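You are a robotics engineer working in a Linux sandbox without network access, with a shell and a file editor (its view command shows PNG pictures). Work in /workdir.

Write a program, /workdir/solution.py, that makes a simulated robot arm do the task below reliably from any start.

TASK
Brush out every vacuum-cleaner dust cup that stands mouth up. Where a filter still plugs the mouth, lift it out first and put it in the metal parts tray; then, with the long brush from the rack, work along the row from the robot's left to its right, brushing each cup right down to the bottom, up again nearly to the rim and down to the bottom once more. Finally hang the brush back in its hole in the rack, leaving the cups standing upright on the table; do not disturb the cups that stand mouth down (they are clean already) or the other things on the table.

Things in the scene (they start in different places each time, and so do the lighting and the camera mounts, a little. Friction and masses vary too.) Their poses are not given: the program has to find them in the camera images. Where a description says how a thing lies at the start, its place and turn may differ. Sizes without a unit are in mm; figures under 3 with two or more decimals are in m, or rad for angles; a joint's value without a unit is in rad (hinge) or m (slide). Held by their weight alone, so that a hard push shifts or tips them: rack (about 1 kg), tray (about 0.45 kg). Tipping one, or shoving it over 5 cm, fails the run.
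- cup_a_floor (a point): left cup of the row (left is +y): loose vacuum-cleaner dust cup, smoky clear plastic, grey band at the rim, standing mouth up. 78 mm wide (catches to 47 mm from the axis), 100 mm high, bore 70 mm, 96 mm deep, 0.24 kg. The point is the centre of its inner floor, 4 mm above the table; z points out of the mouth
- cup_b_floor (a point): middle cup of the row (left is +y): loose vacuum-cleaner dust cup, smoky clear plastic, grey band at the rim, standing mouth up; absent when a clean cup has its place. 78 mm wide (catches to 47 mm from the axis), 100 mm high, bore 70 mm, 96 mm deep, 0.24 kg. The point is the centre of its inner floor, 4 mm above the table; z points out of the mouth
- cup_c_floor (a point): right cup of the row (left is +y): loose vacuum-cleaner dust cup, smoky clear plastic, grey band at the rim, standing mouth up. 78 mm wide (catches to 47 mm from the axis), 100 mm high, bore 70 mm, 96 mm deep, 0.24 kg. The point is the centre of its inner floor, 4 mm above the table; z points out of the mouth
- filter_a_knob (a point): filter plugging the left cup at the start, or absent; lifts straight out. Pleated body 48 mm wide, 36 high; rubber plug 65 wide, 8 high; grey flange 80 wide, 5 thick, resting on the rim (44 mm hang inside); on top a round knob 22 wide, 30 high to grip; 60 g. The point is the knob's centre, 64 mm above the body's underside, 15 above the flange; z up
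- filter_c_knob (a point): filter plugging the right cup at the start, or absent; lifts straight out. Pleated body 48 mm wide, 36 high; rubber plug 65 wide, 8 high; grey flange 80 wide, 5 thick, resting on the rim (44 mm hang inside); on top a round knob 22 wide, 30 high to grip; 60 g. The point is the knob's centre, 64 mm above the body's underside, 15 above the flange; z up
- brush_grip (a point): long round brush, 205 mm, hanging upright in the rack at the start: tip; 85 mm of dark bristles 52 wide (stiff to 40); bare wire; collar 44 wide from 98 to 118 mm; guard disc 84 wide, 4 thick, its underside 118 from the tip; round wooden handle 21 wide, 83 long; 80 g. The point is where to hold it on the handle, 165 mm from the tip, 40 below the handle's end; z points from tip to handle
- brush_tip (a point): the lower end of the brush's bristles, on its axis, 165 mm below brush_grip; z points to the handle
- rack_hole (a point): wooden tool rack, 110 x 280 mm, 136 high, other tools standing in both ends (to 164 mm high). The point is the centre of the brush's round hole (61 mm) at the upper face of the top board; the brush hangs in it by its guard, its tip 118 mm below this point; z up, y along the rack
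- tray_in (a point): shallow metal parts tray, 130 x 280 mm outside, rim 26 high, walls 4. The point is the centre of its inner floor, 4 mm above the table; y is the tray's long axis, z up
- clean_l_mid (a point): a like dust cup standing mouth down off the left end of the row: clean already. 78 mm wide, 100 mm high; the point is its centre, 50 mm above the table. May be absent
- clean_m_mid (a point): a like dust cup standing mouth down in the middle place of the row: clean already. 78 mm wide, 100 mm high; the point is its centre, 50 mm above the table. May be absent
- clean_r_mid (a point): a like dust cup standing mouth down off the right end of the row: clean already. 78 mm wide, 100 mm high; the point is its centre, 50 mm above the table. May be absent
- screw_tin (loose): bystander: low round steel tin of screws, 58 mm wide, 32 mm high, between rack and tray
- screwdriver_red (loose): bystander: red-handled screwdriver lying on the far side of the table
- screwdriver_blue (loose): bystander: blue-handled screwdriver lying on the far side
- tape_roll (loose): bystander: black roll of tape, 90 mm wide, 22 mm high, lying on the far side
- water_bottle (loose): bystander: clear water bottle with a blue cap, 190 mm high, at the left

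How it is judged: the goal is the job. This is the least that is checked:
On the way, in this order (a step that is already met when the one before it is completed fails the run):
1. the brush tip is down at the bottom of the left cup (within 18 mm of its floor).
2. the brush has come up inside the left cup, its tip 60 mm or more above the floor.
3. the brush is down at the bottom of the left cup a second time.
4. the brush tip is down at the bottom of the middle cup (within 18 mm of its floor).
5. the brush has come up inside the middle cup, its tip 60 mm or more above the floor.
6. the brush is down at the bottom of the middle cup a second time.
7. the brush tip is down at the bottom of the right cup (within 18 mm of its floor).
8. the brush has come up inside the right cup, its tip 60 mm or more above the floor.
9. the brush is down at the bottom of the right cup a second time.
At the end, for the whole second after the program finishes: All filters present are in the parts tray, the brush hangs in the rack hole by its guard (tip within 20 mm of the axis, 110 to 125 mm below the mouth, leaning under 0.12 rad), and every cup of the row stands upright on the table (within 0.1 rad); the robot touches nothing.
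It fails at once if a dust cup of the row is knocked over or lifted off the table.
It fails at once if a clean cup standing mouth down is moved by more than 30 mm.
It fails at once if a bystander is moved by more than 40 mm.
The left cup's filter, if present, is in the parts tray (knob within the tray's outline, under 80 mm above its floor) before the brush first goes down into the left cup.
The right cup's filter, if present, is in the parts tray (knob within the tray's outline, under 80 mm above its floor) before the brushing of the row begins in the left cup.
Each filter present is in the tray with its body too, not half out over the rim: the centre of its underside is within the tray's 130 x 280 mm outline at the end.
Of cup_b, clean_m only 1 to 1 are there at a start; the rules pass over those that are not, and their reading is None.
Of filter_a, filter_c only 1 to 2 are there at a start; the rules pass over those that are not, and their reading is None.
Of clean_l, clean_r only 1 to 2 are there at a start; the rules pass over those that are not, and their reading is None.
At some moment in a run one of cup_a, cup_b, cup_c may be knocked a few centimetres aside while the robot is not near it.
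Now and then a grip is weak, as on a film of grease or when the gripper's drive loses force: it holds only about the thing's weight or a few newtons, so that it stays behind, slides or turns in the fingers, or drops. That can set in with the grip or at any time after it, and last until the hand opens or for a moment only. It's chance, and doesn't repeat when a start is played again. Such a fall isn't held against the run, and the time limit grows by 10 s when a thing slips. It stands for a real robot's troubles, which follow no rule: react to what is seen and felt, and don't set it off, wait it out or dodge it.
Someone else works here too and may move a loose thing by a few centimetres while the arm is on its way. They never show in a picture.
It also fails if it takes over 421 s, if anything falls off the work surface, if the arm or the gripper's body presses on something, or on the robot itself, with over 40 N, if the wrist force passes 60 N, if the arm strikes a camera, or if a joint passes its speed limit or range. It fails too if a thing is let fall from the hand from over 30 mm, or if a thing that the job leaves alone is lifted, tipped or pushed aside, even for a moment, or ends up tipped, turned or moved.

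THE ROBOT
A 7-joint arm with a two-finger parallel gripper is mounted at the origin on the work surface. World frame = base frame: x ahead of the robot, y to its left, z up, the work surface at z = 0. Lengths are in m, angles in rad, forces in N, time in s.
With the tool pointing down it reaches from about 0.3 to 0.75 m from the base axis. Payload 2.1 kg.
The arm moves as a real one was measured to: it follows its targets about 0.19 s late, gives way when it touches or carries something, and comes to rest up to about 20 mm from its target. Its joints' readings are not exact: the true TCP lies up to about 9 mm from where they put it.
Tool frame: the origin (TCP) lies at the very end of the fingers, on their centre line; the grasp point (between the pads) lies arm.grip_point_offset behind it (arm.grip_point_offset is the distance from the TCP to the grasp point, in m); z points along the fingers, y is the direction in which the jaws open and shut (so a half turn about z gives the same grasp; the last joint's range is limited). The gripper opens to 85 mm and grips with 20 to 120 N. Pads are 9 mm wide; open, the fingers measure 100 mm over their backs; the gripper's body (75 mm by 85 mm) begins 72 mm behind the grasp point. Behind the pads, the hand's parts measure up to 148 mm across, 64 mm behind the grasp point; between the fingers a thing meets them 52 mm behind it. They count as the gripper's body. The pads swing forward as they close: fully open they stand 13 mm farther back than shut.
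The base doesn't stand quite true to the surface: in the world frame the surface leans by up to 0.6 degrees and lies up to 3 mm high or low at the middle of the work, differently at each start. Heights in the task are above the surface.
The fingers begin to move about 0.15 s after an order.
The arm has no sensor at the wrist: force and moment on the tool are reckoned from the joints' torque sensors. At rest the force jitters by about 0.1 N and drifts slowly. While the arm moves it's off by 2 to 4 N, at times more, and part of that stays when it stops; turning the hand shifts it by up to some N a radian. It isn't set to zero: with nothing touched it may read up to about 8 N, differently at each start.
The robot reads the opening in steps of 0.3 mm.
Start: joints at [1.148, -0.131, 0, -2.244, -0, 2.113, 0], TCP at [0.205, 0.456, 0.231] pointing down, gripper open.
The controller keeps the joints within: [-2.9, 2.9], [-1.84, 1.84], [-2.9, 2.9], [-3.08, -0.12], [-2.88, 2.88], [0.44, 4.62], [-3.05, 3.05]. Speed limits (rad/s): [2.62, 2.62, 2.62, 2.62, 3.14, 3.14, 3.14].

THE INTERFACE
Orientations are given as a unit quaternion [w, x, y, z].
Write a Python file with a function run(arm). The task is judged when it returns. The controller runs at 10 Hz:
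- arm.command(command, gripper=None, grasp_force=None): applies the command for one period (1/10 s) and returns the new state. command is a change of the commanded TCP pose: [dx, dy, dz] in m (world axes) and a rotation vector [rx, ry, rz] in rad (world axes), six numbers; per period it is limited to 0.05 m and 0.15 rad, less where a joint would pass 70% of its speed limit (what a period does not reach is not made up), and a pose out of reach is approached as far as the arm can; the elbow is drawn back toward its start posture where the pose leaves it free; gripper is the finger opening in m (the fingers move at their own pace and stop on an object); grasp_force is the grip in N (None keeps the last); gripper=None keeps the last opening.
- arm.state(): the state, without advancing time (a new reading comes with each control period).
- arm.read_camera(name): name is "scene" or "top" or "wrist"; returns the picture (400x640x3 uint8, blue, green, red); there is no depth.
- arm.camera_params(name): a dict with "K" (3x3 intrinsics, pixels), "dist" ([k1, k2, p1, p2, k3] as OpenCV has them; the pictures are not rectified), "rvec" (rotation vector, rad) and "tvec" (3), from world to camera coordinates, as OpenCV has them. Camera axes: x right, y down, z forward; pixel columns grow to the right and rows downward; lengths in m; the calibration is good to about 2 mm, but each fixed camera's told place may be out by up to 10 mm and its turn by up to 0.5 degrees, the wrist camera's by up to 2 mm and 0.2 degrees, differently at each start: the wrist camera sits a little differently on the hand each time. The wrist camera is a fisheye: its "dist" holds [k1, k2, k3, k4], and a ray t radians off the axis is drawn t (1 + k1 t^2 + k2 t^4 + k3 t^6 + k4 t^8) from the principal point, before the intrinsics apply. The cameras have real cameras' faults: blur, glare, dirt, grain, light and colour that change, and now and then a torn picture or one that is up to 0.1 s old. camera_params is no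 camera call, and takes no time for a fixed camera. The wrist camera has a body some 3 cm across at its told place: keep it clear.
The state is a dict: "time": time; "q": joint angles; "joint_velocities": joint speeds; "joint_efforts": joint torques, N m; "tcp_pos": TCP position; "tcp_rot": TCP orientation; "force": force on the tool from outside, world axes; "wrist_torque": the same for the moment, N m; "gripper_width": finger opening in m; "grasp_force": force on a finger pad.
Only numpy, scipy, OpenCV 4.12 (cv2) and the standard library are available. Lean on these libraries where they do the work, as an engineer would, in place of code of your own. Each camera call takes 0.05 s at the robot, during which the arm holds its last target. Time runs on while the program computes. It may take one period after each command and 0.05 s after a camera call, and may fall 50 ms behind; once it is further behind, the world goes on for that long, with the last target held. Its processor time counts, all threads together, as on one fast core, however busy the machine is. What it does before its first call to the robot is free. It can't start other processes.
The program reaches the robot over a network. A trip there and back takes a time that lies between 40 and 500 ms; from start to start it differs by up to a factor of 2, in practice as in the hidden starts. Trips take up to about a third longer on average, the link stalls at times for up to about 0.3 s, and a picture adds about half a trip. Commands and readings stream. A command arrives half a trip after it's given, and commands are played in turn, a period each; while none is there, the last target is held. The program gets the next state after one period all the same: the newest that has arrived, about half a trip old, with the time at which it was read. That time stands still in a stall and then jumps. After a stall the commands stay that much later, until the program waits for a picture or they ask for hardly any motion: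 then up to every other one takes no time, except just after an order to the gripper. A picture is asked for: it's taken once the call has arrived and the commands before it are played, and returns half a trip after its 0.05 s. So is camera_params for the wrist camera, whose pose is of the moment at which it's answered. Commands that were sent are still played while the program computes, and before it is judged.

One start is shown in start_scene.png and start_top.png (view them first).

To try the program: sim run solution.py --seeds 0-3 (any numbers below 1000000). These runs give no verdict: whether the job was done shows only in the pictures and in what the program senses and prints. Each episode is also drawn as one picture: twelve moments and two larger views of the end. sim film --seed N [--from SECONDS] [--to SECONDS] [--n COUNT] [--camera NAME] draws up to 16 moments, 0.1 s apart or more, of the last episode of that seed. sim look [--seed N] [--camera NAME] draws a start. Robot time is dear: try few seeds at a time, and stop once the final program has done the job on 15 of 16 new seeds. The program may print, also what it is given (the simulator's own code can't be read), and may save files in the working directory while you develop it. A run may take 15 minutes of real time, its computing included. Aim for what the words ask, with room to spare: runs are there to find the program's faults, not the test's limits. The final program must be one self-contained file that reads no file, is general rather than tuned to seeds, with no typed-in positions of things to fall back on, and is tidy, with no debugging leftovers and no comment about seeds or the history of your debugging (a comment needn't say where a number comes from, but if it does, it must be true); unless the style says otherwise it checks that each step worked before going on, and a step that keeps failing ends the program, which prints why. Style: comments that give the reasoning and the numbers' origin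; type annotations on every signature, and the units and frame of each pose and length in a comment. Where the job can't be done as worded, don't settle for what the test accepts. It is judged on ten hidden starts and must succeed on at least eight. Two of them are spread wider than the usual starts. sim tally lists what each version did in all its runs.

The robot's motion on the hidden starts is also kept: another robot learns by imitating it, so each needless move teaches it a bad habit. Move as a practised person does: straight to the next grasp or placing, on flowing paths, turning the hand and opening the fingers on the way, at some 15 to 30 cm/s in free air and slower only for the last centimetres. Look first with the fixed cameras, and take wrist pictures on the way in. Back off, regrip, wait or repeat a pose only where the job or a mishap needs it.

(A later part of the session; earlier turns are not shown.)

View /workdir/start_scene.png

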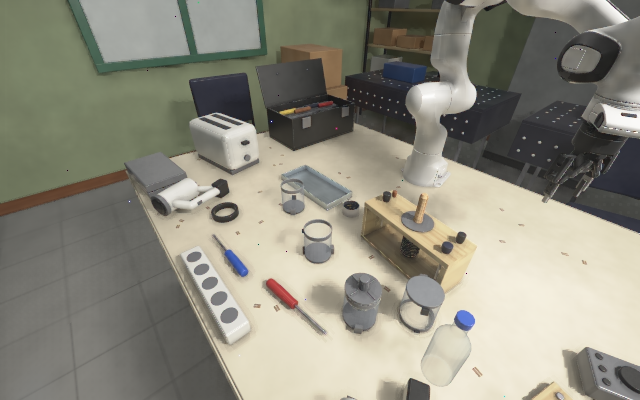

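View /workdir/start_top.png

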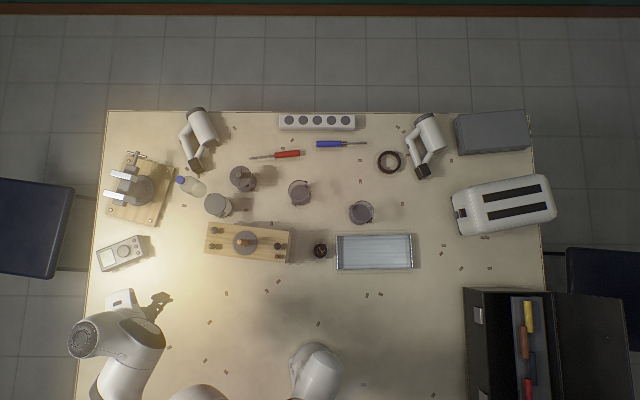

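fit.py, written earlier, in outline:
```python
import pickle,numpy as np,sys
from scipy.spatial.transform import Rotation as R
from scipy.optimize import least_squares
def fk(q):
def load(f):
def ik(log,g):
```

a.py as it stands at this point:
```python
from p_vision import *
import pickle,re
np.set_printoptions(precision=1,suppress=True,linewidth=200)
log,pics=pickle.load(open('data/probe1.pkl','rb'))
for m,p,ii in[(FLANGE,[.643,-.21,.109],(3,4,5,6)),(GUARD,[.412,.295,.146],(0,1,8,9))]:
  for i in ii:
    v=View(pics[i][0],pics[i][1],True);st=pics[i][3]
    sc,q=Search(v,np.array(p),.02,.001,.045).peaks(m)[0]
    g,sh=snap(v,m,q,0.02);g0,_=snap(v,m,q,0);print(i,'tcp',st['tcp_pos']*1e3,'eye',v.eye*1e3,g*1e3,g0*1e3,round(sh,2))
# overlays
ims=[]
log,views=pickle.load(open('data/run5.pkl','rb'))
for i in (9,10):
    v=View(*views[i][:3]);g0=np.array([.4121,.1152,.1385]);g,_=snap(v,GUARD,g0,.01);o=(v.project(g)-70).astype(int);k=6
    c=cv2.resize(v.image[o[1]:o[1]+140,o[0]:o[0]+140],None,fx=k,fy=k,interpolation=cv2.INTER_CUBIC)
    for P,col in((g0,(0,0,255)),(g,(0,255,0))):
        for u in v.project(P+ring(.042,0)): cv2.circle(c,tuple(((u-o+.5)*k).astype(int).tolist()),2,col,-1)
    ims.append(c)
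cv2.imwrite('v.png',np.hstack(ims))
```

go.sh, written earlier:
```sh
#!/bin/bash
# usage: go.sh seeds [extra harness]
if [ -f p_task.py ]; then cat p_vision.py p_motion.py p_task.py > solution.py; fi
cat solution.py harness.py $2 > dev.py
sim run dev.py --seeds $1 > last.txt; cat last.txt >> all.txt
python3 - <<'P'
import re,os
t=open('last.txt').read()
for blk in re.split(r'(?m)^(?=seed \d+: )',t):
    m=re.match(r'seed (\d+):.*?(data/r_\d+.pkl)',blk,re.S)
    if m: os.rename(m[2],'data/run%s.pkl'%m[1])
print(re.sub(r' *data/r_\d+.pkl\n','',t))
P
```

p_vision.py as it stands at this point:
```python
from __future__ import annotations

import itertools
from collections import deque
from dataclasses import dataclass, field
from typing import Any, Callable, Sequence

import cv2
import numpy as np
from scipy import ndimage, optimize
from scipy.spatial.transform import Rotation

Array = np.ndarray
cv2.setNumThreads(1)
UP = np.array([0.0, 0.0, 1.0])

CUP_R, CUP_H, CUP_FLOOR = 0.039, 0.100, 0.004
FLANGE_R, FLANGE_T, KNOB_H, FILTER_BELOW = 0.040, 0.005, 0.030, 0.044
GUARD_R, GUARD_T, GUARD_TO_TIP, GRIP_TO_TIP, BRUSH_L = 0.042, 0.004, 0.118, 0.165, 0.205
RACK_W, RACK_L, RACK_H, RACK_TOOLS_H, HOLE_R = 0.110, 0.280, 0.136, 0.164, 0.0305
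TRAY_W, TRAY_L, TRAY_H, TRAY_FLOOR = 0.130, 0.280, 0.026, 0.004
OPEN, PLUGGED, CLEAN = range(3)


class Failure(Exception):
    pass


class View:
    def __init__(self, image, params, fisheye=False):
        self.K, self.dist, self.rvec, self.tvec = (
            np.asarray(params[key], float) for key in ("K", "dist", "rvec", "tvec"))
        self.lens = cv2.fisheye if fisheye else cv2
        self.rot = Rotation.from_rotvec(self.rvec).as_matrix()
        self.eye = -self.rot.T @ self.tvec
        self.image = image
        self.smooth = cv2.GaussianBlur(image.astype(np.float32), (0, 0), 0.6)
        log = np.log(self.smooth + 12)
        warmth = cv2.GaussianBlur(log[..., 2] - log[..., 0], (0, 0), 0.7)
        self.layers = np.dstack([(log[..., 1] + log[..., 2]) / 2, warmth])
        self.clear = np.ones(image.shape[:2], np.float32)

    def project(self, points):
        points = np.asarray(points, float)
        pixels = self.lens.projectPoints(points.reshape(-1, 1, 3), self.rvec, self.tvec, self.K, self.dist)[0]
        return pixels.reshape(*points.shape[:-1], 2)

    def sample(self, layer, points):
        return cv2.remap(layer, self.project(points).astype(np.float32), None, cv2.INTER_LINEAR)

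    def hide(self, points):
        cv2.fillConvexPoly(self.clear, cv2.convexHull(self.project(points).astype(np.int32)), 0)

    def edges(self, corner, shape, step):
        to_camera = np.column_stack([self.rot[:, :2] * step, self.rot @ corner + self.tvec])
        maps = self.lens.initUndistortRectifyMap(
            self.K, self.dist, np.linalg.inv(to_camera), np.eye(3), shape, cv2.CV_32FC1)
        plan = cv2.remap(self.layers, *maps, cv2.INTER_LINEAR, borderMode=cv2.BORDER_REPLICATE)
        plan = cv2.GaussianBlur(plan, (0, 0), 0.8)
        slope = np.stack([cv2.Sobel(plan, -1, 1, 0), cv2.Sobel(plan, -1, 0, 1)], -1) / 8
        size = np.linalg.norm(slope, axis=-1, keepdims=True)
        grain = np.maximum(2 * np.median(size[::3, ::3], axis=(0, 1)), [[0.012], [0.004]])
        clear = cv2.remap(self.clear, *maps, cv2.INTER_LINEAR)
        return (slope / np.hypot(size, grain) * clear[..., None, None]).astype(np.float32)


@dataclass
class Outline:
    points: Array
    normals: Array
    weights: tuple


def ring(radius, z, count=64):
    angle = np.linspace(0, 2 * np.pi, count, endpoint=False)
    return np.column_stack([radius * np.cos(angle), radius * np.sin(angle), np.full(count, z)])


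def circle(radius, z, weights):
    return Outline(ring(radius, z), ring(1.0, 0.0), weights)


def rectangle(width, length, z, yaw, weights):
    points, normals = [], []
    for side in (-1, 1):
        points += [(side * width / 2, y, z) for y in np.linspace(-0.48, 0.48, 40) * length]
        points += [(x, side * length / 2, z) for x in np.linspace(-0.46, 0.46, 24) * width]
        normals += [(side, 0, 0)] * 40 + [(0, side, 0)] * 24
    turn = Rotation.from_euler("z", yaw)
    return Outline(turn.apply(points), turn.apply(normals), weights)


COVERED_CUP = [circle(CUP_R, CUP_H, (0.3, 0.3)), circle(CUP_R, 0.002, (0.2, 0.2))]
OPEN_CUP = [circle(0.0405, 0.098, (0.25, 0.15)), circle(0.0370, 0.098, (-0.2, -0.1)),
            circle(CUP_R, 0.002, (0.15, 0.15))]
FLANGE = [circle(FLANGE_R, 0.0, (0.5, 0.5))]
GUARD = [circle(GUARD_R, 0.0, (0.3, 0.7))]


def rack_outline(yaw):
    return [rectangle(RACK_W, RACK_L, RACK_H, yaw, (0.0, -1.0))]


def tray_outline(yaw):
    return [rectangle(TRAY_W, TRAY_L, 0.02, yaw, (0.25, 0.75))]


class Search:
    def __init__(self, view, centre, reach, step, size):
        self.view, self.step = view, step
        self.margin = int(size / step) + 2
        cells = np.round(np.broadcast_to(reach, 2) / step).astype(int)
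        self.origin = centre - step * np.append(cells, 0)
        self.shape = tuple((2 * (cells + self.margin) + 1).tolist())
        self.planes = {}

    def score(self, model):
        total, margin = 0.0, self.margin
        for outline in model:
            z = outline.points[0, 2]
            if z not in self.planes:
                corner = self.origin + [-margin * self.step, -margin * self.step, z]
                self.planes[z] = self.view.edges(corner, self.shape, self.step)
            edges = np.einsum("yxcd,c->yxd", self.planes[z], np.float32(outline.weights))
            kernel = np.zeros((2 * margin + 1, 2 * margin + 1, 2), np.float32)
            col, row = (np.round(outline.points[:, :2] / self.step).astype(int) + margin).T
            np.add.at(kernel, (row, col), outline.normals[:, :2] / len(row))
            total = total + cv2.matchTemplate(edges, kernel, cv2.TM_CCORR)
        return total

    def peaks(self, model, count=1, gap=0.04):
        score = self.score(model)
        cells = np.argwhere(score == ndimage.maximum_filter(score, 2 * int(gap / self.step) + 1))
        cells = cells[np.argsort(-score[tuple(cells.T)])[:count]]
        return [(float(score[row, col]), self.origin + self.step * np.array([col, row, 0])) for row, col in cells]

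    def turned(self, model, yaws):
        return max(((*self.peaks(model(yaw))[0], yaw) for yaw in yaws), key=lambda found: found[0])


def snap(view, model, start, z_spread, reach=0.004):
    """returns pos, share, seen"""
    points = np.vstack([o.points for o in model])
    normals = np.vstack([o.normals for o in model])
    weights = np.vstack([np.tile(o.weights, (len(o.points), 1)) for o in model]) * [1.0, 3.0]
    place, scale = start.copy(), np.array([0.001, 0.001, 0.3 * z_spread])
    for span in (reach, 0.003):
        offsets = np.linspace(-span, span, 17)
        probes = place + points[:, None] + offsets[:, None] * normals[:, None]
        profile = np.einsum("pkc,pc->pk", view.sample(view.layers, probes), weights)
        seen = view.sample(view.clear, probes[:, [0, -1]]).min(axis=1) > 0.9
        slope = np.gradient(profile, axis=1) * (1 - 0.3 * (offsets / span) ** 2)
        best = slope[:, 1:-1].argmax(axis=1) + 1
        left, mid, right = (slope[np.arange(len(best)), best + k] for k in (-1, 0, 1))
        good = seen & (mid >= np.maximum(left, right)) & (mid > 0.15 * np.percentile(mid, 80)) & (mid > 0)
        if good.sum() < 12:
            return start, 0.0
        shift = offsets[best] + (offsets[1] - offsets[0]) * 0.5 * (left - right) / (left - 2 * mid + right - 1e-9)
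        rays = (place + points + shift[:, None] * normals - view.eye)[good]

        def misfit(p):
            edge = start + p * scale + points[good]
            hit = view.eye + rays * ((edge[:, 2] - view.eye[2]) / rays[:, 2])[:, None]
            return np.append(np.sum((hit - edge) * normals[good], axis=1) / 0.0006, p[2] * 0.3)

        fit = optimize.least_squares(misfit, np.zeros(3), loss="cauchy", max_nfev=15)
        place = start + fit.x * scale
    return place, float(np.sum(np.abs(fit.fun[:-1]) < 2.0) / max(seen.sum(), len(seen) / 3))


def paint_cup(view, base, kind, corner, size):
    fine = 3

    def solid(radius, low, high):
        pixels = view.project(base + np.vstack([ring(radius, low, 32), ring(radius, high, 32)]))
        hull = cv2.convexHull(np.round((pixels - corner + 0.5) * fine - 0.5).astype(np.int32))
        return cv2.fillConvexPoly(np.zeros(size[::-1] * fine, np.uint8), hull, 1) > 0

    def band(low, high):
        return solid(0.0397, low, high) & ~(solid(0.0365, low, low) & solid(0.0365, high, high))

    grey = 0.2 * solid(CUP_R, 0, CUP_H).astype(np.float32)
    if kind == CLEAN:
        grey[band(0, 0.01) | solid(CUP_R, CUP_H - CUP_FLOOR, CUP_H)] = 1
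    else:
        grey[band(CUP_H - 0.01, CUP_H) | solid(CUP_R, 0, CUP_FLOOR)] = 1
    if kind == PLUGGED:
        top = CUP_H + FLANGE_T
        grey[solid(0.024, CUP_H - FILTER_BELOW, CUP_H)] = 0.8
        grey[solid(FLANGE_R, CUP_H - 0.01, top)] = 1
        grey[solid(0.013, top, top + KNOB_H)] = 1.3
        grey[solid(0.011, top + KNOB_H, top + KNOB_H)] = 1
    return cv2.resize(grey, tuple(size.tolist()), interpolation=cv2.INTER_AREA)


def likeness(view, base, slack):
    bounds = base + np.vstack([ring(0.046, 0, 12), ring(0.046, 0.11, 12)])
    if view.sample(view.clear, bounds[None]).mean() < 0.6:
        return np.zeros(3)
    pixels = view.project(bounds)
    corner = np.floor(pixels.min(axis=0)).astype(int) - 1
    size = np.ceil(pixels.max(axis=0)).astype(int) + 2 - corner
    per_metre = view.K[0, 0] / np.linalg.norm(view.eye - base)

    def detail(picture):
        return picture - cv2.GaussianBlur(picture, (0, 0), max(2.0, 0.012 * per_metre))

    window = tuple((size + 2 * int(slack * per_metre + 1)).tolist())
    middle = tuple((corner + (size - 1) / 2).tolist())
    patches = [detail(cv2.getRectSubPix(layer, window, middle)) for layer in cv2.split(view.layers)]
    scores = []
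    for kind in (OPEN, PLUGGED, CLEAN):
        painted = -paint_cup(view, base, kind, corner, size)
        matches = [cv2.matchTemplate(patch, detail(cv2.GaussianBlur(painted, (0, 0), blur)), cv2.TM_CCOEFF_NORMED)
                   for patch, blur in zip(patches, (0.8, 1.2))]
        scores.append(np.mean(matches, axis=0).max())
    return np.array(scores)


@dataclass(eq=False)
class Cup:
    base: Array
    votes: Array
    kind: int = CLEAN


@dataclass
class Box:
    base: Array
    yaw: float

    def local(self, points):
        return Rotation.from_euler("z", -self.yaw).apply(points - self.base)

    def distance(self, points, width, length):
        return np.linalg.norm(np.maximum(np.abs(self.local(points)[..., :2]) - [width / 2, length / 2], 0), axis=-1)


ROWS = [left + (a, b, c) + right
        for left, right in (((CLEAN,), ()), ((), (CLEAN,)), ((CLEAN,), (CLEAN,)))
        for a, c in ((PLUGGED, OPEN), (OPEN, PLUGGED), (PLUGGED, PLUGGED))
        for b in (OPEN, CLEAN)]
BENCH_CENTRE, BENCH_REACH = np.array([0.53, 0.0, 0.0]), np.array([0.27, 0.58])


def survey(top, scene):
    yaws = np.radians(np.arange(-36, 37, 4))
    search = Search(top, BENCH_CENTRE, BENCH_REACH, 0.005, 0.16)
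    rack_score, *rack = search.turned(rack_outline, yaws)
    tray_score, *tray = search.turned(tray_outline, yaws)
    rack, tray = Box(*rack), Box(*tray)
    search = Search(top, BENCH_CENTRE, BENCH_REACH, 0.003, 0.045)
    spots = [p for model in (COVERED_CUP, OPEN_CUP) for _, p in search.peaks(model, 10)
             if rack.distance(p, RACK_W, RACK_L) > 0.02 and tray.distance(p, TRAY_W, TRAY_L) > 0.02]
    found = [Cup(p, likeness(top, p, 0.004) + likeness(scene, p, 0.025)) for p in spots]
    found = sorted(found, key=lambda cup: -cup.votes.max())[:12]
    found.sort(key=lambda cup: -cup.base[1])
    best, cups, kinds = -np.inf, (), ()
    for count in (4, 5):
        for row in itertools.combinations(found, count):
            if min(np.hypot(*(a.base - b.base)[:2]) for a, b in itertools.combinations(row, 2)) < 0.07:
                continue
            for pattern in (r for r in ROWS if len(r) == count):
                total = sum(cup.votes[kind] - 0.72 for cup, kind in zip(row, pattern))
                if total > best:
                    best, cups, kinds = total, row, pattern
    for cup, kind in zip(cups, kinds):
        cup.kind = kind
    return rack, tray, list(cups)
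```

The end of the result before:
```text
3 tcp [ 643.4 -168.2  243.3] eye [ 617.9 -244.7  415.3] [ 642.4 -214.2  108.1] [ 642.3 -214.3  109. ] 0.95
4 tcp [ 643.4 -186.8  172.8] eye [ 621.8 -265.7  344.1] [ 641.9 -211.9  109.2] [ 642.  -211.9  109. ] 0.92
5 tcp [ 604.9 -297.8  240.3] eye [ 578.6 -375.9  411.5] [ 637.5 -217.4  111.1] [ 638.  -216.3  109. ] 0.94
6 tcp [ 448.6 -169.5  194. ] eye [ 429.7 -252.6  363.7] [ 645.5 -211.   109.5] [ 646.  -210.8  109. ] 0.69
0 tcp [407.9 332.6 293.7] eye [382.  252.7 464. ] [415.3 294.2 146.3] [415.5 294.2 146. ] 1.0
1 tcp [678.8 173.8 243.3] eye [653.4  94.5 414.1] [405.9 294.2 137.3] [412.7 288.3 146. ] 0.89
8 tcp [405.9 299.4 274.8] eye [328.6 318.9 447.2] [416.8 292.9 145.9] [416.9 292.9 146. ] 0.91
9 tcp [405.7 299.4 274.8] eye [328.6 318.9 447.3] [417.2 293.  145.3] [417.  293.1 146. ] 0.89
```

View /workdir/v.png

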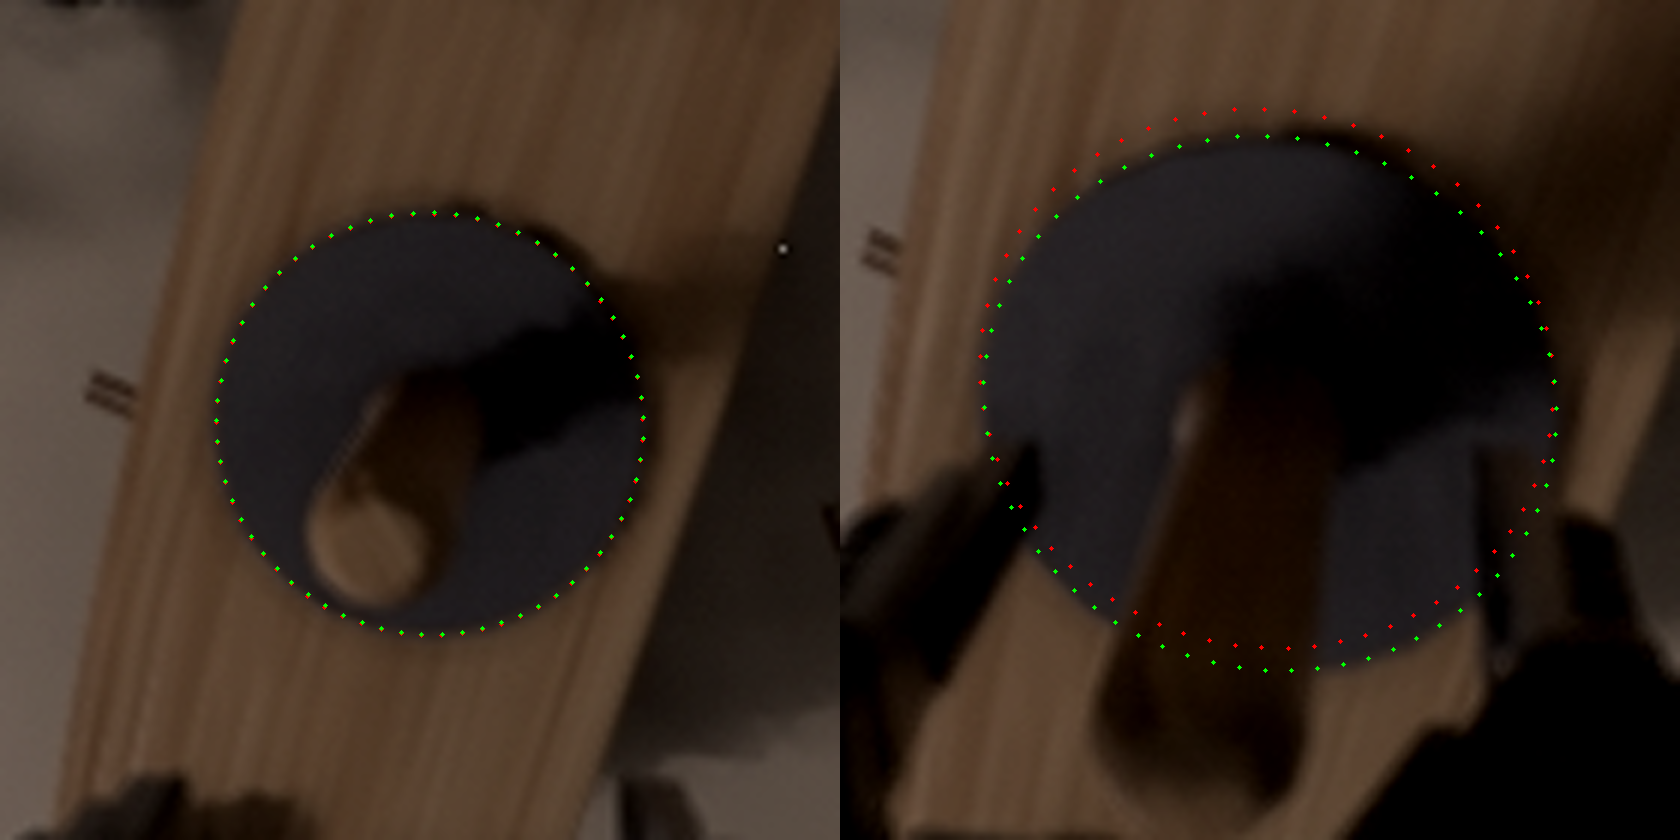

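```bash
cd /workdir; cat > ba.py <<'E'
from p_vision import *
import pickle,sys
from fit import fk
np.set_printoptions(precision=1,suppress=True,linewidth=200)
def obs(name):
    if name=='probe':
        pics=pickle.load(open('data/probe1.pkl','rb'))[1];views=[(p[0],p[1],True,p[3]) for p in pics];d=pickle.load(open('data/s0.pkl','rb'));fixed=[View(*d['top']),View(*d['scene'])]
    else:
        views=pickle.load(open(f'data/run{name}.pkl','rb'))[1];fixed=[View(*v[:3]) for v in views[:2]];views=views[2:]
    rack,tray,cups=survey(*fixed)
    L=[([circle(.042,0,(.3,.7))],rack.base+.14*UP,'G')]+[([circle(.039,0,(.5,.5))],c.base+.1*UP,'D') for c in cups if c.kind==CLEAN]+[([circle(.04,0,(.5,.5))],c.base+.105*UP,'F') for c in cups if c.kind==PLUGGED]
    out=[];last=0
    for im,p,fe,st in views:
        v=View(im,p,True);r=Rotation.from_quat(st['tcp_rot'],scalar_first=True)
        for k,(m,c,t) in enumerate(L):
            if np.linalg.norm((c-v.eye)[:2])>1.0*(v.eye-c)[2]: continue
            if t!='D' and st['grasp_force']>5 and np.linalg.norm((c-st['tcp_pos'])[:2])<.08: continue
            sc,q=Search(v,c,.03,.0015,.045).peaks(m)[0]
            if sc<.62: continue
            g,sh=snap(v,m,q,.02)
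            if sh>.65: out.append((k,t,st['q'],r.inv().apply(g-st['tcp_pos']),r.inv().apply(v.eye-st['tcp_pos']),g))
    return out
O={n:obs(n) for n in sys.argv[1:]}
def solve(names,model):
    keys=sorted({(n,o[0]) for n in names for o in O[n]});x0=np.array([np.median([o[5] for o in O[n] if o[0]==k],0) for n,k in keys])
    def res(x):
        dq=x[:7]*1e-3*model[0];cr=Rotation.from_rotvec(x[7:10]*1e-3*model[1]);L=x0+x[10:10+x0.size].reshape(-1,3)*1e-3;ct=x[10+x0.size:].reshape(-1,3);r=[]
        for i,n in enumerate(names):
            for k,t,q,h,e,g in O[n]:
                p,Rm,_=fk(q+dq);d=cr.inv().apply(Rm.T@(L[keys.index((n,k))]-p)-e-ct[i]*1e-3)-(h-e);u=(h-e)/np.linalg.norm(h-e);a=d@u
                r+=list((d-a*u*.75)*1e3/.5)
        return np.r_[r,x[:10]/30,ct.ravel()/1.2]
    s=optimize.least_squares(res,np.zeros(10+x0.size+3*len(names)),loss='soft_l1');n=sum(len(O[n]) for n in names)
    print(names,model,n,'cost %.0f'%s.cost,'med %.2f'%np.median(abs(s.fun[:3*n])),'dq',s.x[:7],'cam',s.x[7:10],s.x[10+x0.size:])
for m in[(0,0),(1,0),(0,1),(1,1)]: solve(list(O),m)
for n in O: solve([n],(1,0))
E
python3 ba.py probe 0 1 3 4 5
```

```text
['probe', '0', '1', '3', '4', '5'] (0, 0) 70 cost 257 med 0.79 dq [0. 0. 0. 0. 0. 0. 0.] cam [0. 0. 0.] [-1.3  0.1 -0.   0.  -0.   0.   0.6 -0.2  0.   0.1  0.1  0.   8.7  3.4 -0.1 11.8  1.  -0. ]
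['probe', '0', '1', '3', '4', '5'] (1, 0) 70 cost 117 med 0.48 dq [ -0.    4.3   1.6   1.3  24.4 -10.   -8.3] cam [ 0.  0. -0.] [-1.3  0.9  0.1 -0.  -0.   0.  -0.1 -1.1  0.   0.2  0.3  0.1  0.1 -0.6 -0.  -0.6  0.3 -0. ]
['probe', '0', '1', '3', '4', '5'] (0, 1) 70 cost 155 med 0.55 dq [0. 0. 0. 0. 0. 0. 0.] cam [ 4.9 28.7  4.6] [-10.2   1.1   0.    0.    0.    0.   -1.   -2.1   0.    0.    0.2   0.1  -0.3  -0.2  -0.1  -0.5  -0.2  -0. ]
['probe', '0', '1', '3', '4', '5'] (1, 1) 70 cost 113 med 0.49 dq [ -0.    3.   -1.6   1.7  28.7 -19.2   8.5] cam [-10.2  -5.9 -18.1] [ 0.1 -0.4  0.1  0.   0.  -0.   0.1 -0.8  0.   0.2  0.3  0.1  0.3 -0.4  0.  -0.9  0.8 -0. ]
['probe'] (1, 0) 9 cost 8 med 0.18 dq [ -0.   17.9  -3.4 -21.9  23.7   0.9   1.6] cam [ 0. -0.  0.] [-0.7  1.  -0. ]
['0'] (1, 0) 2 cost 0 med 0.00 dq [ 0.  0.  0. -0.  0.  0.  0.] cam [0. 0. 0.] [-0. -0. -0.]
['1'] (1, 0) 7 cost 2 med 0.18 dq [  0.   20.1  -2.6   0.6  13.5 -14.6  -1.5] cam [0. 0. 0.] [ 0.3 -0.3  0. ]
['3'] (1, 0) 6 cost 2 med 0.14 dq [ -0.  -27.8  -2.7  21.8  17.3  -5.2   7.4] cam [-0. -0.  0.] [0. 0. 0.]
['4'] (1, 0) 38 cost 71 med 0.65 dq [-0.   1.4 -6.1 12.1 24.3 -9.2  2.1] cam [-0.  0. -0.] [-0.  -0.4 -0.1]
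['5'] (1, 0) 8 cost 9 med 0.52 dq [-0.   3.  -1.3 32.3 13.2 -7.3 10.3] cam [-0.  0.  0.] [-0.1 -0.8 -0. ]
```

```bash
cd /workdir; cat > h_cal.py <<'E'
def _cal(self):
    h=self.hand;rng=np.random.default_rng(int(self.rack.base[0]*1000))
    T=sorted([c.base for c in self.cups if c.kind!=OPEN]+[self.rack.base]*2,key=lambda p:-p[1])
    for b in T:
        for k in range(4):
            p=b+np.r_[rng.uniform(-.12,.02),rng.uniform(-.06,.12),rng.uniform(.27,.34)];p[:2]*=min(1,.69/np.hypot(*p[:2]))
            r=Rotation.from_rotvec(np.r_[rng.uniform(-.2,.2,2),0])*Rotation.from_euler('z',[0,-1.4,-.7,0][k])*facing(p)
            h.move([(p,FAST)],r);h.hold(4,0.0);h.look()
Job.do=_cal
E
./go.sh 11,15,26 h_cal.py | grep -v Box; python3 ba.py 11 15 26 probe 3 5
```

```text
seed 11: ran (90.49 s, 0.41 s of it while the program computed)
  peaks (forces smoothed over 0.04 s; joint_speed as a share of its limit): {'wrist_N': 3.04, 'joint_speed': 0.49}; upsets: ['cup_c knocked at 23.2 s']
  printed:
seed 15: ran (82.93 s, 0.45 s of it while the program computed)
  peaks (forces smoothed over 0.04 s; joint_speed as a share of its limit): {'wrist_N': 1.33, 'joint_speed': 0.39}; upsets: ['cup_c knocked at 34.1 s']
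  printed:
seed 26: ran (84.12 s, 0.44 s of it while the program computed)
  peaks (forces smoothed over 0.04 s; joint_speed as a share of its limit): {'wrist_N': 1.22, 'joint_speed': 0.44}; upsets: ['cup_a knocked at 54.5 s']
  printed:
seed 11 drawn, picture: /workdir/pics/film_51_11.png
seed 15 drawn, picture: /workdir/pics/film_51_15.png
seed 26 drawn, picture: /workdir/pics/film_51_26.png
3 run

['11', '15', '26', 'probe', '3', '5'] (0, 0) 194 cost 1581 med 2.10 dq [0. 0. 0. 0. 0. 0. 0.] cam [0. 0. 0.] [-1.2 -0.7  0.3 -0.3 -3.   6.6 -1.4 -1.9  1.8 -1.3  0.1 -0.   0.1  0.1  0.  11.8  1.  -0. ]
['11', '15', '26', 'probe', '3', '5'] (1, 0) 194 cost 783 med 1.25 dq [  0.   20.6   2.8   2.4  25.3 -10.8  -7.4] cam [-0. -0.  0.] [-1.7  2.2 -1.8 -0.9 -1.2  0.6 -2.   0.3 -1.2 -0.4  1.1  0.1  0.2  0.3  0.1 -1.1  0.4 -0.1]
['11', '15', '26', 'probe', '3', '5'] (0, 1) 194 cost 1374 med 1.86 dq [0. 0. 0. 0. 0. 0. 0.] cam [13.3  7.9 10.8] [-4.6  4.4 -0.2 -3.1  0.9  6.1 -4.5  2.5  0.3 -3.8  3.4  0.1  0.2  0.1  0.1  0.2  1.9 -0. ]
['11', '15', '26', 'probe', '3', '5'] (1, 1) 194 cost 776 med 1.26 dq [  0.   20.    2.9   3.3  26.1 -12.5  -7.1] cam [-4.2 -0.9 -0.7] [-1.4  0.7 -2.  -0.6 -2.6  0.6 -1.7 -1.1 -1.5 -0.2 -0.   0.1  0.2  0.3  0.1 -0.7  0.3 -0.1]
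['11'] (1, 0) 65 cost 271 med 1.68 dq [-0.  29.6 -0.8  0.9 25.1 -5.7 -5.9] cam [-0.  0.  0.] [-1.8  2.3 -0.8]
['15'] (1, 0) 50 cost 121 med 0.98 dq [ -0.    7.8   5.4  -0.2  26.1 -13.6  -8.1] cam [-0. -0.  0.] [-1.1 -1.3  0.2]
['26'] (1, 0) 56 cost 348 med 1.43 dq [ -0.   20.8   4.2   4.6  25.2 -14.1  -7.9] cam [0. 0. 0.] [-1.8  0.3 -2. ]
['probe'] (1, 0) 9 cost 8 med 0.18 dq [ -0.   17.9  -3.4 -21.9  23.7   0.9   1.6] cam [ 0. -0.  0.] [-0.7  1.  -0. ]
['3'] (1, 0) 6 cost 2 med 0.14 dq [ -0.  -27.8  -2.7  21.8  17.3  -5.2   7.4] cam [-0. -0.  0.] [0. 0. 0.]
['5'] (1, 0) 8 cost 9 med 0.52 dq [-0.   3.  -1.3 32.3 13.2 -7.3 10.3] cam [-0.  0.  0.] [-0.1 -0.8 -0. ]
```

```bash
cd /workdir; python3 - <<'E'
s=open('ba.py').read()
s=s.replace("            sc,q=Search","            if t=='F' and name in('11','15','26') and st['time']>22: continue\n            sc,q=Search")
s=s.replace("return np.r_[r,x[:10]/30,ct.ravel()/1.2]","return np.r_[r,x[:10]/30,ct.ravel()/1.2,(L[:,2]-Z)/.003]")
s=s.replace("    def res(x):","    Z=np.array([{'G':.14,'D':.1,'F':.105}[[o[1] for o in O[n] if o[0]==k][0]] for n,k in keys])\n    def res(x):")
s=s.replace("for m in[(0,0),(1,0),(0,1),(1,1)]","for m in[(1,0)]").replace("for n in O: solve","for n in list(O)[:3]: solve")
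open('ba.py','w').write(s)
E
python3 ba.py 11 15 26 probe 1 3 5
```

```text
['11', '15', '26', 'probe', '1', '3', '5'] (1, 0) 177 cost 750 med 1.21 dq [ -0.1   9.9   1.4   2.   25.2 -14.7  -7. ] cam [-0.  0.  0.] [-1.8  2.1 -2.6 -0.9 -1.2 -0.  -1.8  0.4 -2.1 -0.9  1.   0.1 -0.2 -1.3 -1.1  0.2  0.3 -0.6 -2.2  0.5 -1.3]
['11'] (1, 0) 59 cost 266 med 1.79 dq [  0.   15.8   1.    5.9  23.  -16.6  -2.6] cam [ 0. -0. -0.] [-1.8  2.1 -3.7]
['15'] (1, 0) 46 cost 117 med 1.01 dq [ -0.    6.9   3.9  -0.2  26.  -13.4  -8. ] cam [ 0.  0. -0.] [-1.  -1.2  0.1]
['26'] (1, 0) 42 cost 309 med 1.44 dq [  0.   18.8   6.    7.   25.3 -20.3  -8.6] cam [-0.  0.  0.] [-1.2  0.6 -3.7]
```

```bash
cd /workdir; python3 - <<'E'
s=open('p_vision.py').read()
s=s.replace('''    patches = [detail(cv2.getRectSubPix(layer, window, middle)) for layer in cv2.split(view.layers)]
''','''    clear = cv2.getRectSubPix(view.clear, window, middle)
    patches = [detail(cv2.getRectSubPix(layer, window, middle)) * clear for layer in cv2.split(view.layers)]
''')
open('p_vision.py','w').write(s)
E
cat > a.py <<'E'
from p_vision import *
import pickle,time
from fit import fk
np.set_printoptions(precision=2,suppress=True,linewidth=200)
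DQ=np.array([0,.008,.002,.001,.025,-.013,-.007])
def fix(v):
    im,p,_,st=v;P,Rm,_=fk(st['q']);P2,R2,_=fk(st['q']+DQ);Rc=Rotation.from_rotvec(p['rvec']).as_matrix();M=Rc@Rm@R2.T
    return View(im,{**p,'rvec':Rotation.from_matrix(M).as_rotvec(),'tvec':p['tvec']+Rc@P-M@P2},True),P2,Rotation.from_matrix(R2),st
if __name__=='__main__':
  for s in(1,3,4,5):
    views=pickle.load(open(f'data/run{s}.pkl','rb'))[1];rack,tray,cups=survey(View(*views[0][:3]),View(*views[1][:3]))
    print(s,[(c.base[:2],'OFD'[c.kind]) for c in cups]);last=-9
    for raw in views[2:]:
        v,P,r,st=fix(raw)
        if st['time']-last<1.5: continue
        last=st['time']
        v.hide(P+r.apply([(x,y,z) for x in(-.02,.1) for y in(-.075,.075) for z in(-.06,-.1)]))
        if st['grasp_force']>5: v.hide(P+np.vstack([ring(.045,-.025),ring(.029,-.145)]))
        for i,c in enumerate(cups):
            tan=np.linalg.norm((c.base-v.eye)[:2])/(v.eye[2]-.1)
            if tan>1.2: continue
            S=Search(v,c.base,.08,.002,.045);out=[]
            for m in(OPEN_CUP,COVERED_CUP):
                sc,p=S.peaks(m)[0];out.append('%.2f d%s %s'%(sc,(p-c.base)[:2]*1e3,likeness(v,p,.003)))
            print('  t%.0f cup%d %s tan%.1f'%(st['time'],i,'OFD'[c.kind],tan),' || '.join(out))
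E
python3 a.py
```

```text
1 [(array([0.69, 0.35]), 'D'), (array([0.68, 0.11]), 'F'), (array([0.57, 0.05]), 'D'), (array([ 0.52, -0.12]), 'F')]
  t5 cup0 D tan1.2 0.02 d[ 76. -76.] [0. 0. 0.] || 0.03 d[ 76. -76.] [0. 0. 0.]
  t5 cup1 F tan0.2 0.29 d[  6. -10.] [0.36 0.51 0.49] || 0.62 d[  8. -10.] [0.36 0.51 0.5 ]
  t5 cup2 D tan0.4 0.27 d[22. -6.] [0.38 0.49 0.46] || 0.53 d[ 14. -10.] [0.37 0.46 0.48]
  t5 cup3 F tan0.9 0.26 d[ 18. -10.] [0.35 0.43 0.34] || 0.47 d[ 12. -14.] [0.35 0.43 0.34]
  t11 cup0 D tan0.7 0.27 d[12. -8.] [0.17 0.18 0.3 ] || 0.39 d[10. -8.] [0.17 0.18 0.3 ]
  t11 cup1 F tan1.2 0.09 d[-80.  78.] [ 0.03 -0.01 -0.01] || 0.14 d[-80.  80.] [ 0.03 -0.   -0.  ]
  t17 cup2 D tan0.9 0.03 d[-70. -50.] [0. 0. 0.] || 0.05 d[ 38. -76.] [0. 0. 0.]
  t17 cup3 F tan0.2 0.31 d[ 12. -16.] [0.38 0.53 0.52] || 0.67 d[ 16. -12.] [0.41 0.56 0.54]
  t24 cup0 D tan1.2 0.10 d[80. 72.] [0.08 0.06 0.09] || 0.24 d[78. 72.] [0.08 0.06 0.08]
  t24 cup1 F tan0.6 0.30 d[ 8. -8.] [0.29 0.24 0.21] || 0.43 d[ 8. -8.] [0.29 0.24 0.21]
  t24 cup2 D tan0.6 0.25 d[16. -8.] [0.29 0.33 0.38] || 0.42 d[14. -6.] [0.29 0.33 0.39]
  t30 cup2 D tan1.1 0.03 d[-44. -74.] [0. 0. 0.] || 0.04 d[-44. -74.] [0. 0. 0.]
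  t30 cup3 F tan0.6 0.33 d[ 14. -16.] [0.23 0.18 0.06] || 0.30 d[ 20. -12.] [0.25 0.21 0.12]
  t38 cup0 D tan0.8 0.02 d[-76. -80.] [0. 0. 0.] || 0.03 d[ 68. -70.] [0. 0. 0.]
  t38 cup1 F tan0.2 0.35 d[ 10. -10.] [0.37 0.36 0.34] || 0.56 d[ 10. -10.] [0.37 0.36 0.34]
  t38 cup2 D tan0.3 0.29 d[22. -6.] [0.48 0.65 0.57] || 0.61 d[16. -8.] [0.49 0.65 0.62]
  t38 cup3 F tan0.7 0.53 d[18. -8.] [0.58 0.49 0.45] || 0.65 d[ 16. -12.] [0.58 0.5  0.45]
  t48 cup1 F tan0.9 0.02 d[ 56. -80.] [0. 0. 0.] || 0.03 d[-32. -78.] [0. 0. 0.]
  t48 cup2 D tan0.6 0.04 d[-80. -34.] [0. 0. 0.] || 0.06 d[-80. -38.] [0. 0. 0.]
  t48 cup3 F tan0.1 0.30 d[-22.  40.] [0.32 0.34 0.27] || 0.40 d[-26.  42.] [0.31 0.32 0.27]
3 [(array([0.65, 0.33]), 'D'), (array([0.67, 0.21]), 'F'), (array([0.71, 0.07]), 'O'), (array([ 0.68, -0.22]), 'O'), (array([ 0.72, -0.5 ]), 'D')]
  t6 cup0 D tan0.7 0.18 d[ -8. -78.] [0.14 0.11 0.02] || 0.23 d[ -4. -80.] [0.1  0.09 0.03]
  t6 cup1 F tan0.2 0.37 d[-8.  4.] [0.39 0.58 0.51] || 0.66 d[-8.  4.] [0.39 0.58 0.51]
  t6 cup2 O tan0.4 0.46 d[-16.  36.] [0.5  0.46 0.46] || 0.77 d[-12.  32.] [0.5  0.46 0.49]
  t11 cup0 D tan1.1 0.17 d[-10. -78.] [0. 0. 0.] || 0.21 d[ -6. -80.] [0. 0. 0.]
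  t11 cup1 F tan0.4 0.17 d[-32.  40.] [0. 0. 0.] || 0.40 d[-8.  8.] [0.28 0.42 0.37]
  t11 cup2 O tan0.4 0.55 d[-16.  36.] [0.43 0.32 0.33] || 0.89 d[-12.  32.] [0.42 0.32 0.34]
  t13 cup0 D tan1.1 0.04 d[-18. -80.] [0. 0. 0.] || 0.06 d[-18. -80.] [0. 0. 0.]
  t13 cup1 F tan0.4 0.13 d[  6. -76.] [0.09 0.1  0.08] || 0.25 d[  6. -80.] [0.08 0.1  0.11]
  t13 cup2 O tan0.4 0.53 d[-16.  36.] [0.43 0.32 0.33] || 0.88 d[-12.  32.] [0.42 0.33 0.34]
  t24 cup3 O tan0.7 0.24 d[-8. 10.] [0.31 0.31 0.18] || 0.39 d[ 12. -80.] [0.27 0.25 0.37]
  t24 cup4 D tan0.9 0.17 d[-48.  40.] [0.08 0.12 0.15] || 0.28 d[-46.  44.] [0.03 0.09 0.15]
  t29 cup3 O tan1.0 0.15 d[  0. -80.] [0.17 0.11 0.15] || 0.10 d[-80. -34.] [0.14 0.12 0.07]
  t32 cup3 O tan1.0 0.14 d[ -2. -80.] [0.17 0.12 0.16] || 0.10 d[ 24. -68.] [0. 0. 0.]
  t36 cup0 D tan0.4 0.18 d[ -2. -80.] [0.19 0.14 0.15] || 0.35 d[ -2. -80.] [0.19 0.14 0.15]
  t36 cup1 F tan0.1 0.41 d[-10.   8.] [0.56 0.5  0.51] || 0.76 d[-8.  6.] [0.56 0.49 0.51]
  t36 cup2 O tan0.3 0.47 d[-16.  36.] [0.66 0.61 0.58] || 0.85 d[-14.  32.] [0.67 0.62 0.6 ]
  t36 cup3 O tan1.1 0.11 d[-26.  80.] [0. 0. 0.] || 0.15 d[-26.  80.] [0. 0. 0.]
  t47 cup0 D tan0.9 0.02 d[-10. -80.] [0. 0. 0.] || 0.03 d[-10. -80.] [0. 0. 0.]
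  t47 cup1 F tan0.5 0.09 d[ 70. -72.] [0. 0. 0.] || 0.10 d[ 38. -78.] [0. 0. 0.]
  t47 cup2 O tan0.1 0.36 d[-14.  30.] [0.43 0.5  0.49] || 0.51 d[-16.  28.] [0.42 0.5  0.5 ]
  t47 cup3 O tan0.8 0.33 d[-28.  80.] [0.5  0.44 0.35] || 0.69 d[-26.  80.] [0.48 0.43 0.34]
  t58 cup2 O tan0.9 0.02 d[-18. -80.] [0. 0. 0.] || 0.02 d[-18. -80.] [0. 0. 0.]
  t58 cup3 O tan0.1 0.26 d[-28.  78.] [0. 0. 0.] || 0.55 d[ 46. -68.] [0.26 0.3  0.44]
  t58 cup4 D tan0.8 0.21 d[ 0. 12.] [0.26 0.28 0.25] || 0.39 d[-12.  58.] [0.12 0.15 0.22]
  t69 cup2 O tan1.1 0.00 d[-80. -80.] [0. 0. 0.] || 0.00 d[-80. -80.] [0. 0. 0.]
  t69 cup3 O tan0.5 0.20 d[ 28. -78.] [0.27 0.29 0.43] || 0.55 d[ 26. -80.] [0.3  0.31 0.43]
  t69 cup4 D tan0.7 0.18 d[-2. 14.] [0.28 0.35 0.38] || 0.38 d[-36.  44.] [0.   0.06 0.2 ]
  t77 cup3 O tan0.7 0.15 d[ 14. -80.] [0.23 0.18 0.3 ] || 0.26 d[  6. -80.] [0.28 0.24 0.31]
  t77 cup4 D tan0.9 0.16 d[-46.  36.] [0.11 0.14 0.2 ] || 0.35 d[-46.  40.] [0.06 0.12 0.2 ]
4 [(array([0.58, 0.32]), 'D'), (array([0.61, 0.12]), 'F'), (array([ 0.62, -0.02]), 'D'), (array([ 0.64, -0.17]), 'F'), (array([ 0.61, -0.39]), 'D')]
  t6 cup0 D tan1.0 0.02 d[-12. -74.] [0. 0. 0.] || 0.03 d[-12. -74.] [0. 0. 0.]
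  t6 cup1 F tan0.2 0.32 d[2. 2.] [0.42 0.62 0.58] || 0.62 d[4. 6.] [0.45 0.65 0.64]
  t6 cup2 D tan0.3 0.32 d[ 0. 14.] [0.44 0.61 0.56] || 0.56 d[6. 8.] [0.46 0.61 0.6 ]
  t6 cup3 F tan0.9 0.12 d[16.  2.] [0. 0. 0.] || 0.17 d[ 6. 54.] [-0.06 -0.03  0.12]
  t10 cup1 F tan0.4 0.19 d[20. 36.] [0. 0. 0.] || 0.41 d[2. 6.] [0.23 0.37 0.4 ]
  t10 cup2 D tan0.3 0.28 d[ 2. 14.] [0.45 0.58 0.58] || 0.54 d[ 0. 16.] [0.38 0.56 0.49]
  t10 cup3 F tan1.2 0.06 d[-32.  72.] [0. 0. 0.] || 0.10 d[-36.  76.] [0.09 0.09 0.04]
  t12 cup1 F tan0.4 0.13 d[6. 0.] [0. 0. 0.] || 0.18 d[  0. -10.] [0.1  0.18 0.2 ]
  t12 cup2 D tan0.3 0.30 d[ 2. 14.] [0.44 0.57 0.57] || 0.55 d[ 0. 14.] [0.44 0.57 0.56]
  t12 cup3 F tan1.2 0.07 d[-32.  68.] [0. 0. 0.] || 0.10 d[-16.  66.] [0. 0. 0.]
  t16 cup4 D tan1.2 0.24 d[12.  4.] [0.35 0.39 0.51] || 0.33 d[14. -4.] [0.32 0.36 0.51]
  t22 cup2 D tan0.8 0.09 d[0. 8.] [0. 0. 0.] || 0.12 d[0. 8.] [0. 0. 0.]
  t22 cup3 F tan0.2 0.36 d[12. -4.] [0.47 0.68 0.54] || 0.60 d[18.  0.] [0.51 0.7  0.62]
  t22 cup4 D tan0.7 0.24 d[12.  0.] [0.35 0.43 0.44] || 0.45 d[12.  4.] [0.34 0.42 0.42]
  t28 cup3 F tan0.4 0.26 d[18.  4.] [0.32 0.4  0.4 ] || 0.45 d[18. -2.] [0.32 0.44 0.41]
  t28 cup4 D tan0.8 0.23 d[10.  0.] [0. 0. 0.] || 0.34 d[12.  4.] [0.32 0.39 0.4 ]
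  t30 cup3 F tan0.4 0.15 d[14. -6.] [0. 0. 0.] || 0.21 d[  8. -16.] [0. 0. 0.]
  t30 cup4 D tan0.8 0.21 d[10.  0.] [0. 0. 0.] || 0.32 d[12.  4.] [0.31 0.38 0.39]
  t33 cup4 D tan1.0 0.16 d[14.  0.] [0.25 0.35 0.45] || 0.24 d[-40.   8.] [0.08 0.08 0.21]
  t41 cup0 D tan0.8 0.22 d[-2.  6.] [0.21 0.25 0.32] || 0.34 d[-2.  2.] [0.21 0.24 0.31]
  t41 cup1 F tan0.6 0.59 d[0. 8.] [0.46 0.32 0.26] || 0.68 d[0. 8.] [0.46 0.32 0.26]
  t41 cup2 D tan0.7 0.30 d[ 0. 14.] [0.46 0.56 0.62] || 0.67 d[0. 8.] [0.46 0.57 0.63]
  t41 cup3 F tan1.0 0.04 d[-12.  36.] [0. 0. 0.] || 0.05 d[-12.  36.] [0. 0. 0.]
  t45 cup0 D tan1.2 0.07 d[-12. -58.] [0.12 0.11 0.1 ] || 0.09 d[-12. -78.] [0.11 0.14 0.06]
  t45 cup1 F tan0.7 0.54 d[2. 8.] [0.46 0.34 0.3 ] || 0.60 d[2. 8.] [0.46 0.34 0.3 ]
  t45 cup2 D tan0.8 0.25 d[2. 8.] [0.37 0.43 0.49] || 0.47 d[ 0. 10.] [0.36 0.43 0.49]
  t47 cup0 D tan1.2 0.07 d[-12. -58.] [0.11 0.09 0.09] || 0.09 d[-10. -80.] [0.11 0.13 0.06]
  t47 cup1 F tan0.7 0.55 d[0. 6.] [0.46 0.34 0.3 ] || 0.60 d[0. 8.] [0.46 0.34 0.3 ]
  t47 cup2 D tan0.8 0.25 d[2. 6.] [0.36 0.43 0.48] || 0.47 d[ 0. 10.] [0.36 0.42 0.49]
  t50 cup0 D tan0.7 0.03 d[-42. -42.] [0. 0. 0.] || 0.03 d[-42. -44.] [0. 0. 0.]
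  t50 cup1 F tan0.1 0.47 d[4. 6.] [0.59 0.47 0.47] || 0.69 d[4. 6.] [0.59 0.47 0.47]
  t50 cup2 D tan0.3 0.32 d[ 2. 16.] [0.5  0.68 0.55] || 0.67 d[ 0. 10.] [0.52 0.69 0.65]
  t50 cup3 F tan0.7 0.18 d[18.  0.] [0. 0. 0.] || 0.24 d[18.  0.] [0. 0. 0.]
  t61 cup1 F tan0.9 0.06 d[-10. -80.] [0. 0. 0.] || 0.08 d[-10. -80.] [0. 0. 0.]
  t61 cup2 D tan0.5 0.12 d[-2. 12.] [0. 0. 0.] || 0.22 d[-4. 10.] [0. 0. 0.]
  t61 cup3 F tan0.1 0.42 d[16. -2.] [0.58 0.5  0.52] || 0.72 d[18. -4.] [0.59 0.5  0.51]
  t61 cup4 D tan0.5 0.29 d[10.  4.] [0.5  0.62 0.65] || 0.64 d[12.  4.] [0.5  0.62 0.66]
  t73 cup0 D tan0.6 0.30 d[0. 4.] [0.33 0.44 0.53] || 0.66 d[-2.  4.] [0.33 0.43 0.52]
  t73 cup1 F tan0.4 0.56 d[0. 8.] [0.52 0.4  0.31] || 0.74 d[ 6. 10.] [0.5  0.36 0.31]
  t73 cup2 D tan0.6 0.31 d[ 0. 14.] [0.48 0.62 0.65] || 0.69 d[0. 8.] [0.47 0.62 0.65]
  t73 cup3 F tan0.9 0.04 d[-22.  46.] [0. 0. 0.] || 0.05 d[-8. 26.] [0. 0. 0.]
  t81 cup0 D tan0.8 0.14 d[0. 4.] [0. 0. 0.] || 0.21 d[2. 2.] [0. 0. 0.]
  t81 cup1 F tan0.5 0.55 d[0. 6.] [0.5  0.35 0.28] || 0.66 d[2. 6.] [0.51 0.35 0.29]
  t81 cup2 D tan0.6 0.29 d[ 0. 12.] [0.45 0.59 0.65] || 0.67 d[0. 8.] [0.45 0.59 0.64]
  t81 cup3 F tan0.9 0.10 d[20.  2.] [0. 0. 0.] || 0.20 d[-24.  48.] [0. 0. 0.]
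5 [(array([0.6 , 0.15]), 'O'), (array([0.53, 0.02]), 'O'), (array([ 0.59, -0.17]), 'F'), (array([ 0.62, -0.39]), 'D')]
  t6 cup1 O tan0.9 0.12 d[-78. -54.] [0.11 0.09 0.02] || 0.12 d[-80. -58.] [0.1  0.09 0.03]
  t6 cup2 F tan0.2 0.31 d[-4.  4.] [0.45 0.65 0.67] || 0.73 d[-4.  6.] [0.46 0.65 0.68]
  t6 cup3 D tan0.7 0.25 d[8. 6.] [0.25 0.26 0.26] || 0.44 d[2. 2.] [0.21 0.23 0.3 ]
  t11 cup2 F tan0.5 0.17 d[ 0. 42.] [0. 0. 0.] || 0.38 d[-2.  6.] [0.18 0.33 0.36]
  t11 cup3 D tan0.9 0.17 d[10.  8.] [0.19 0.16 0.19] || 0.27 d[4. 0.] [0.17 0.17 0.27]
  t13 cup2 F tan0.5 0.12 d[-2.  6.] [0. 0. 0.] || 0.16 d[-4.  6.] [0. 0. 0.]
  t13 cup3 D tan0.9 0.18 d[8. 8.] [0.19 0.16 0.2 ] || 0.30 d[2. 4.] [0.16 0.16 0.26]
  t23 cup0 O tan0.7 0.48 d[-2.  6.] [0.52 0.38 0.36] || 0.59 d[-2.  6.] [0.52 0.38 0.36]
  t23 cup1 O tan0.4 0.48 d[0. 4.] [0.63 0.47 0.39] || 0.71 d[6. 2.] [0.63 0.47 0.4 ]
  t23 cup2 F tan1.0 0.12 d[ 0. 12.] [0. 0. 0.] || 0.20 d[-42.  54.] [0. 0. 0.]
  t28 cup0 O tan1.0 0.36 d[-2.  4.] [0.37 0.25 0.27] || 0.46 d[0. 4.] [0.37 0.26 0.27]
  t28 cup1 O tan0.5 0.42 d[2. 0.] [0.53 0.37 0.31] || 0.71 d[6. 2.] [0.54 0.35 0.31]
  t28 cup2 F tan1.2 0.08 d[ 2. 10.] [0. 0. 0.] || 0.10 d[ 2. 10.] [0. 0. 0.]
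  t30 cup0 O tan1.0 0.35 d[-2.  4.] [0.36 0.25 0.27] || 0.46 d[0. 4.] [0.37 0.26 0.27]
  t30 cup1 O tan0.5 0.42 d[0. 2.] [0.54 0.37 0.31] || 0.72 d[6. 2.] [0.54 0.35 0.31]
  t30 cup2 F tan1.2 0.08 d[ 2. 10.] [0. 0. 0.] || 0.11 d[ 2. 10.] [0. 0. 0.]
  t33 cup0 O tan0.1 0.44 d[0. 4.] [0.58 0.57 0.58] || 0.69 d[0. 4.] [0.58 0.57 0.58]
  t33 cup1 O tan0.3 0.40 d[4. 6.] [0.57 0.53 0.46] || 0.82 d[2. 2.] [0.59 0.55 0.48]
  t33 cup2 F tan0.9 0.20 d[-2. 10.] [0. 0. 0.] || 0.28 d[ 2. 60.] [0.03 0.08 0.21]
  t44 cup0 O tan0.5 0.15 d[-2.  4.] [0. 0. 0.] || 0.26 d[4. 6.] [0. 0. 0.]
  t44 cup1 O tan0.1 0.44 d[0. 2.] [0.55 0.47 0.48] || 0.72 d[4. 6.] [0.55 0.48 0.5 ]
  t44 cup2 F tan0.5 0.49 d[-2. 10.] [0.64 0.52 0.42] || 0.79 d[-2.  8.] [0.63 0.52 0.43]
  t44 cup3 D tan1.1 0.01 d[-72.  68.] [0. 0. 0.] || 0.01 d[-72.  68.] [0. 0. 0.]
  t55 cup0 O tan1.0 0.02 d[-80. -72.] [0. 0. 0.] || 0.03 d[-80. -72.] [0. 0. 0.]
  t55 cup1 O tan0.7 0.16 d[0. 0.] [0. 0. 0.] || 0.18 d[ 12. -38.] [0. 0. 0.]
  t55 cup2 F tan0.1 0.39 d[-4.  6.] [0.52 0.49 0.5 ] || 0.67 d[-4.  6.] [0.52 0.49 0.5 ]
  t55 cup3 D tan0.5 0.29 d[8. 8.] [0.32 0.37 0.38] || 0.61 d[4. 2.] [0.31 0.35 0.41]
```

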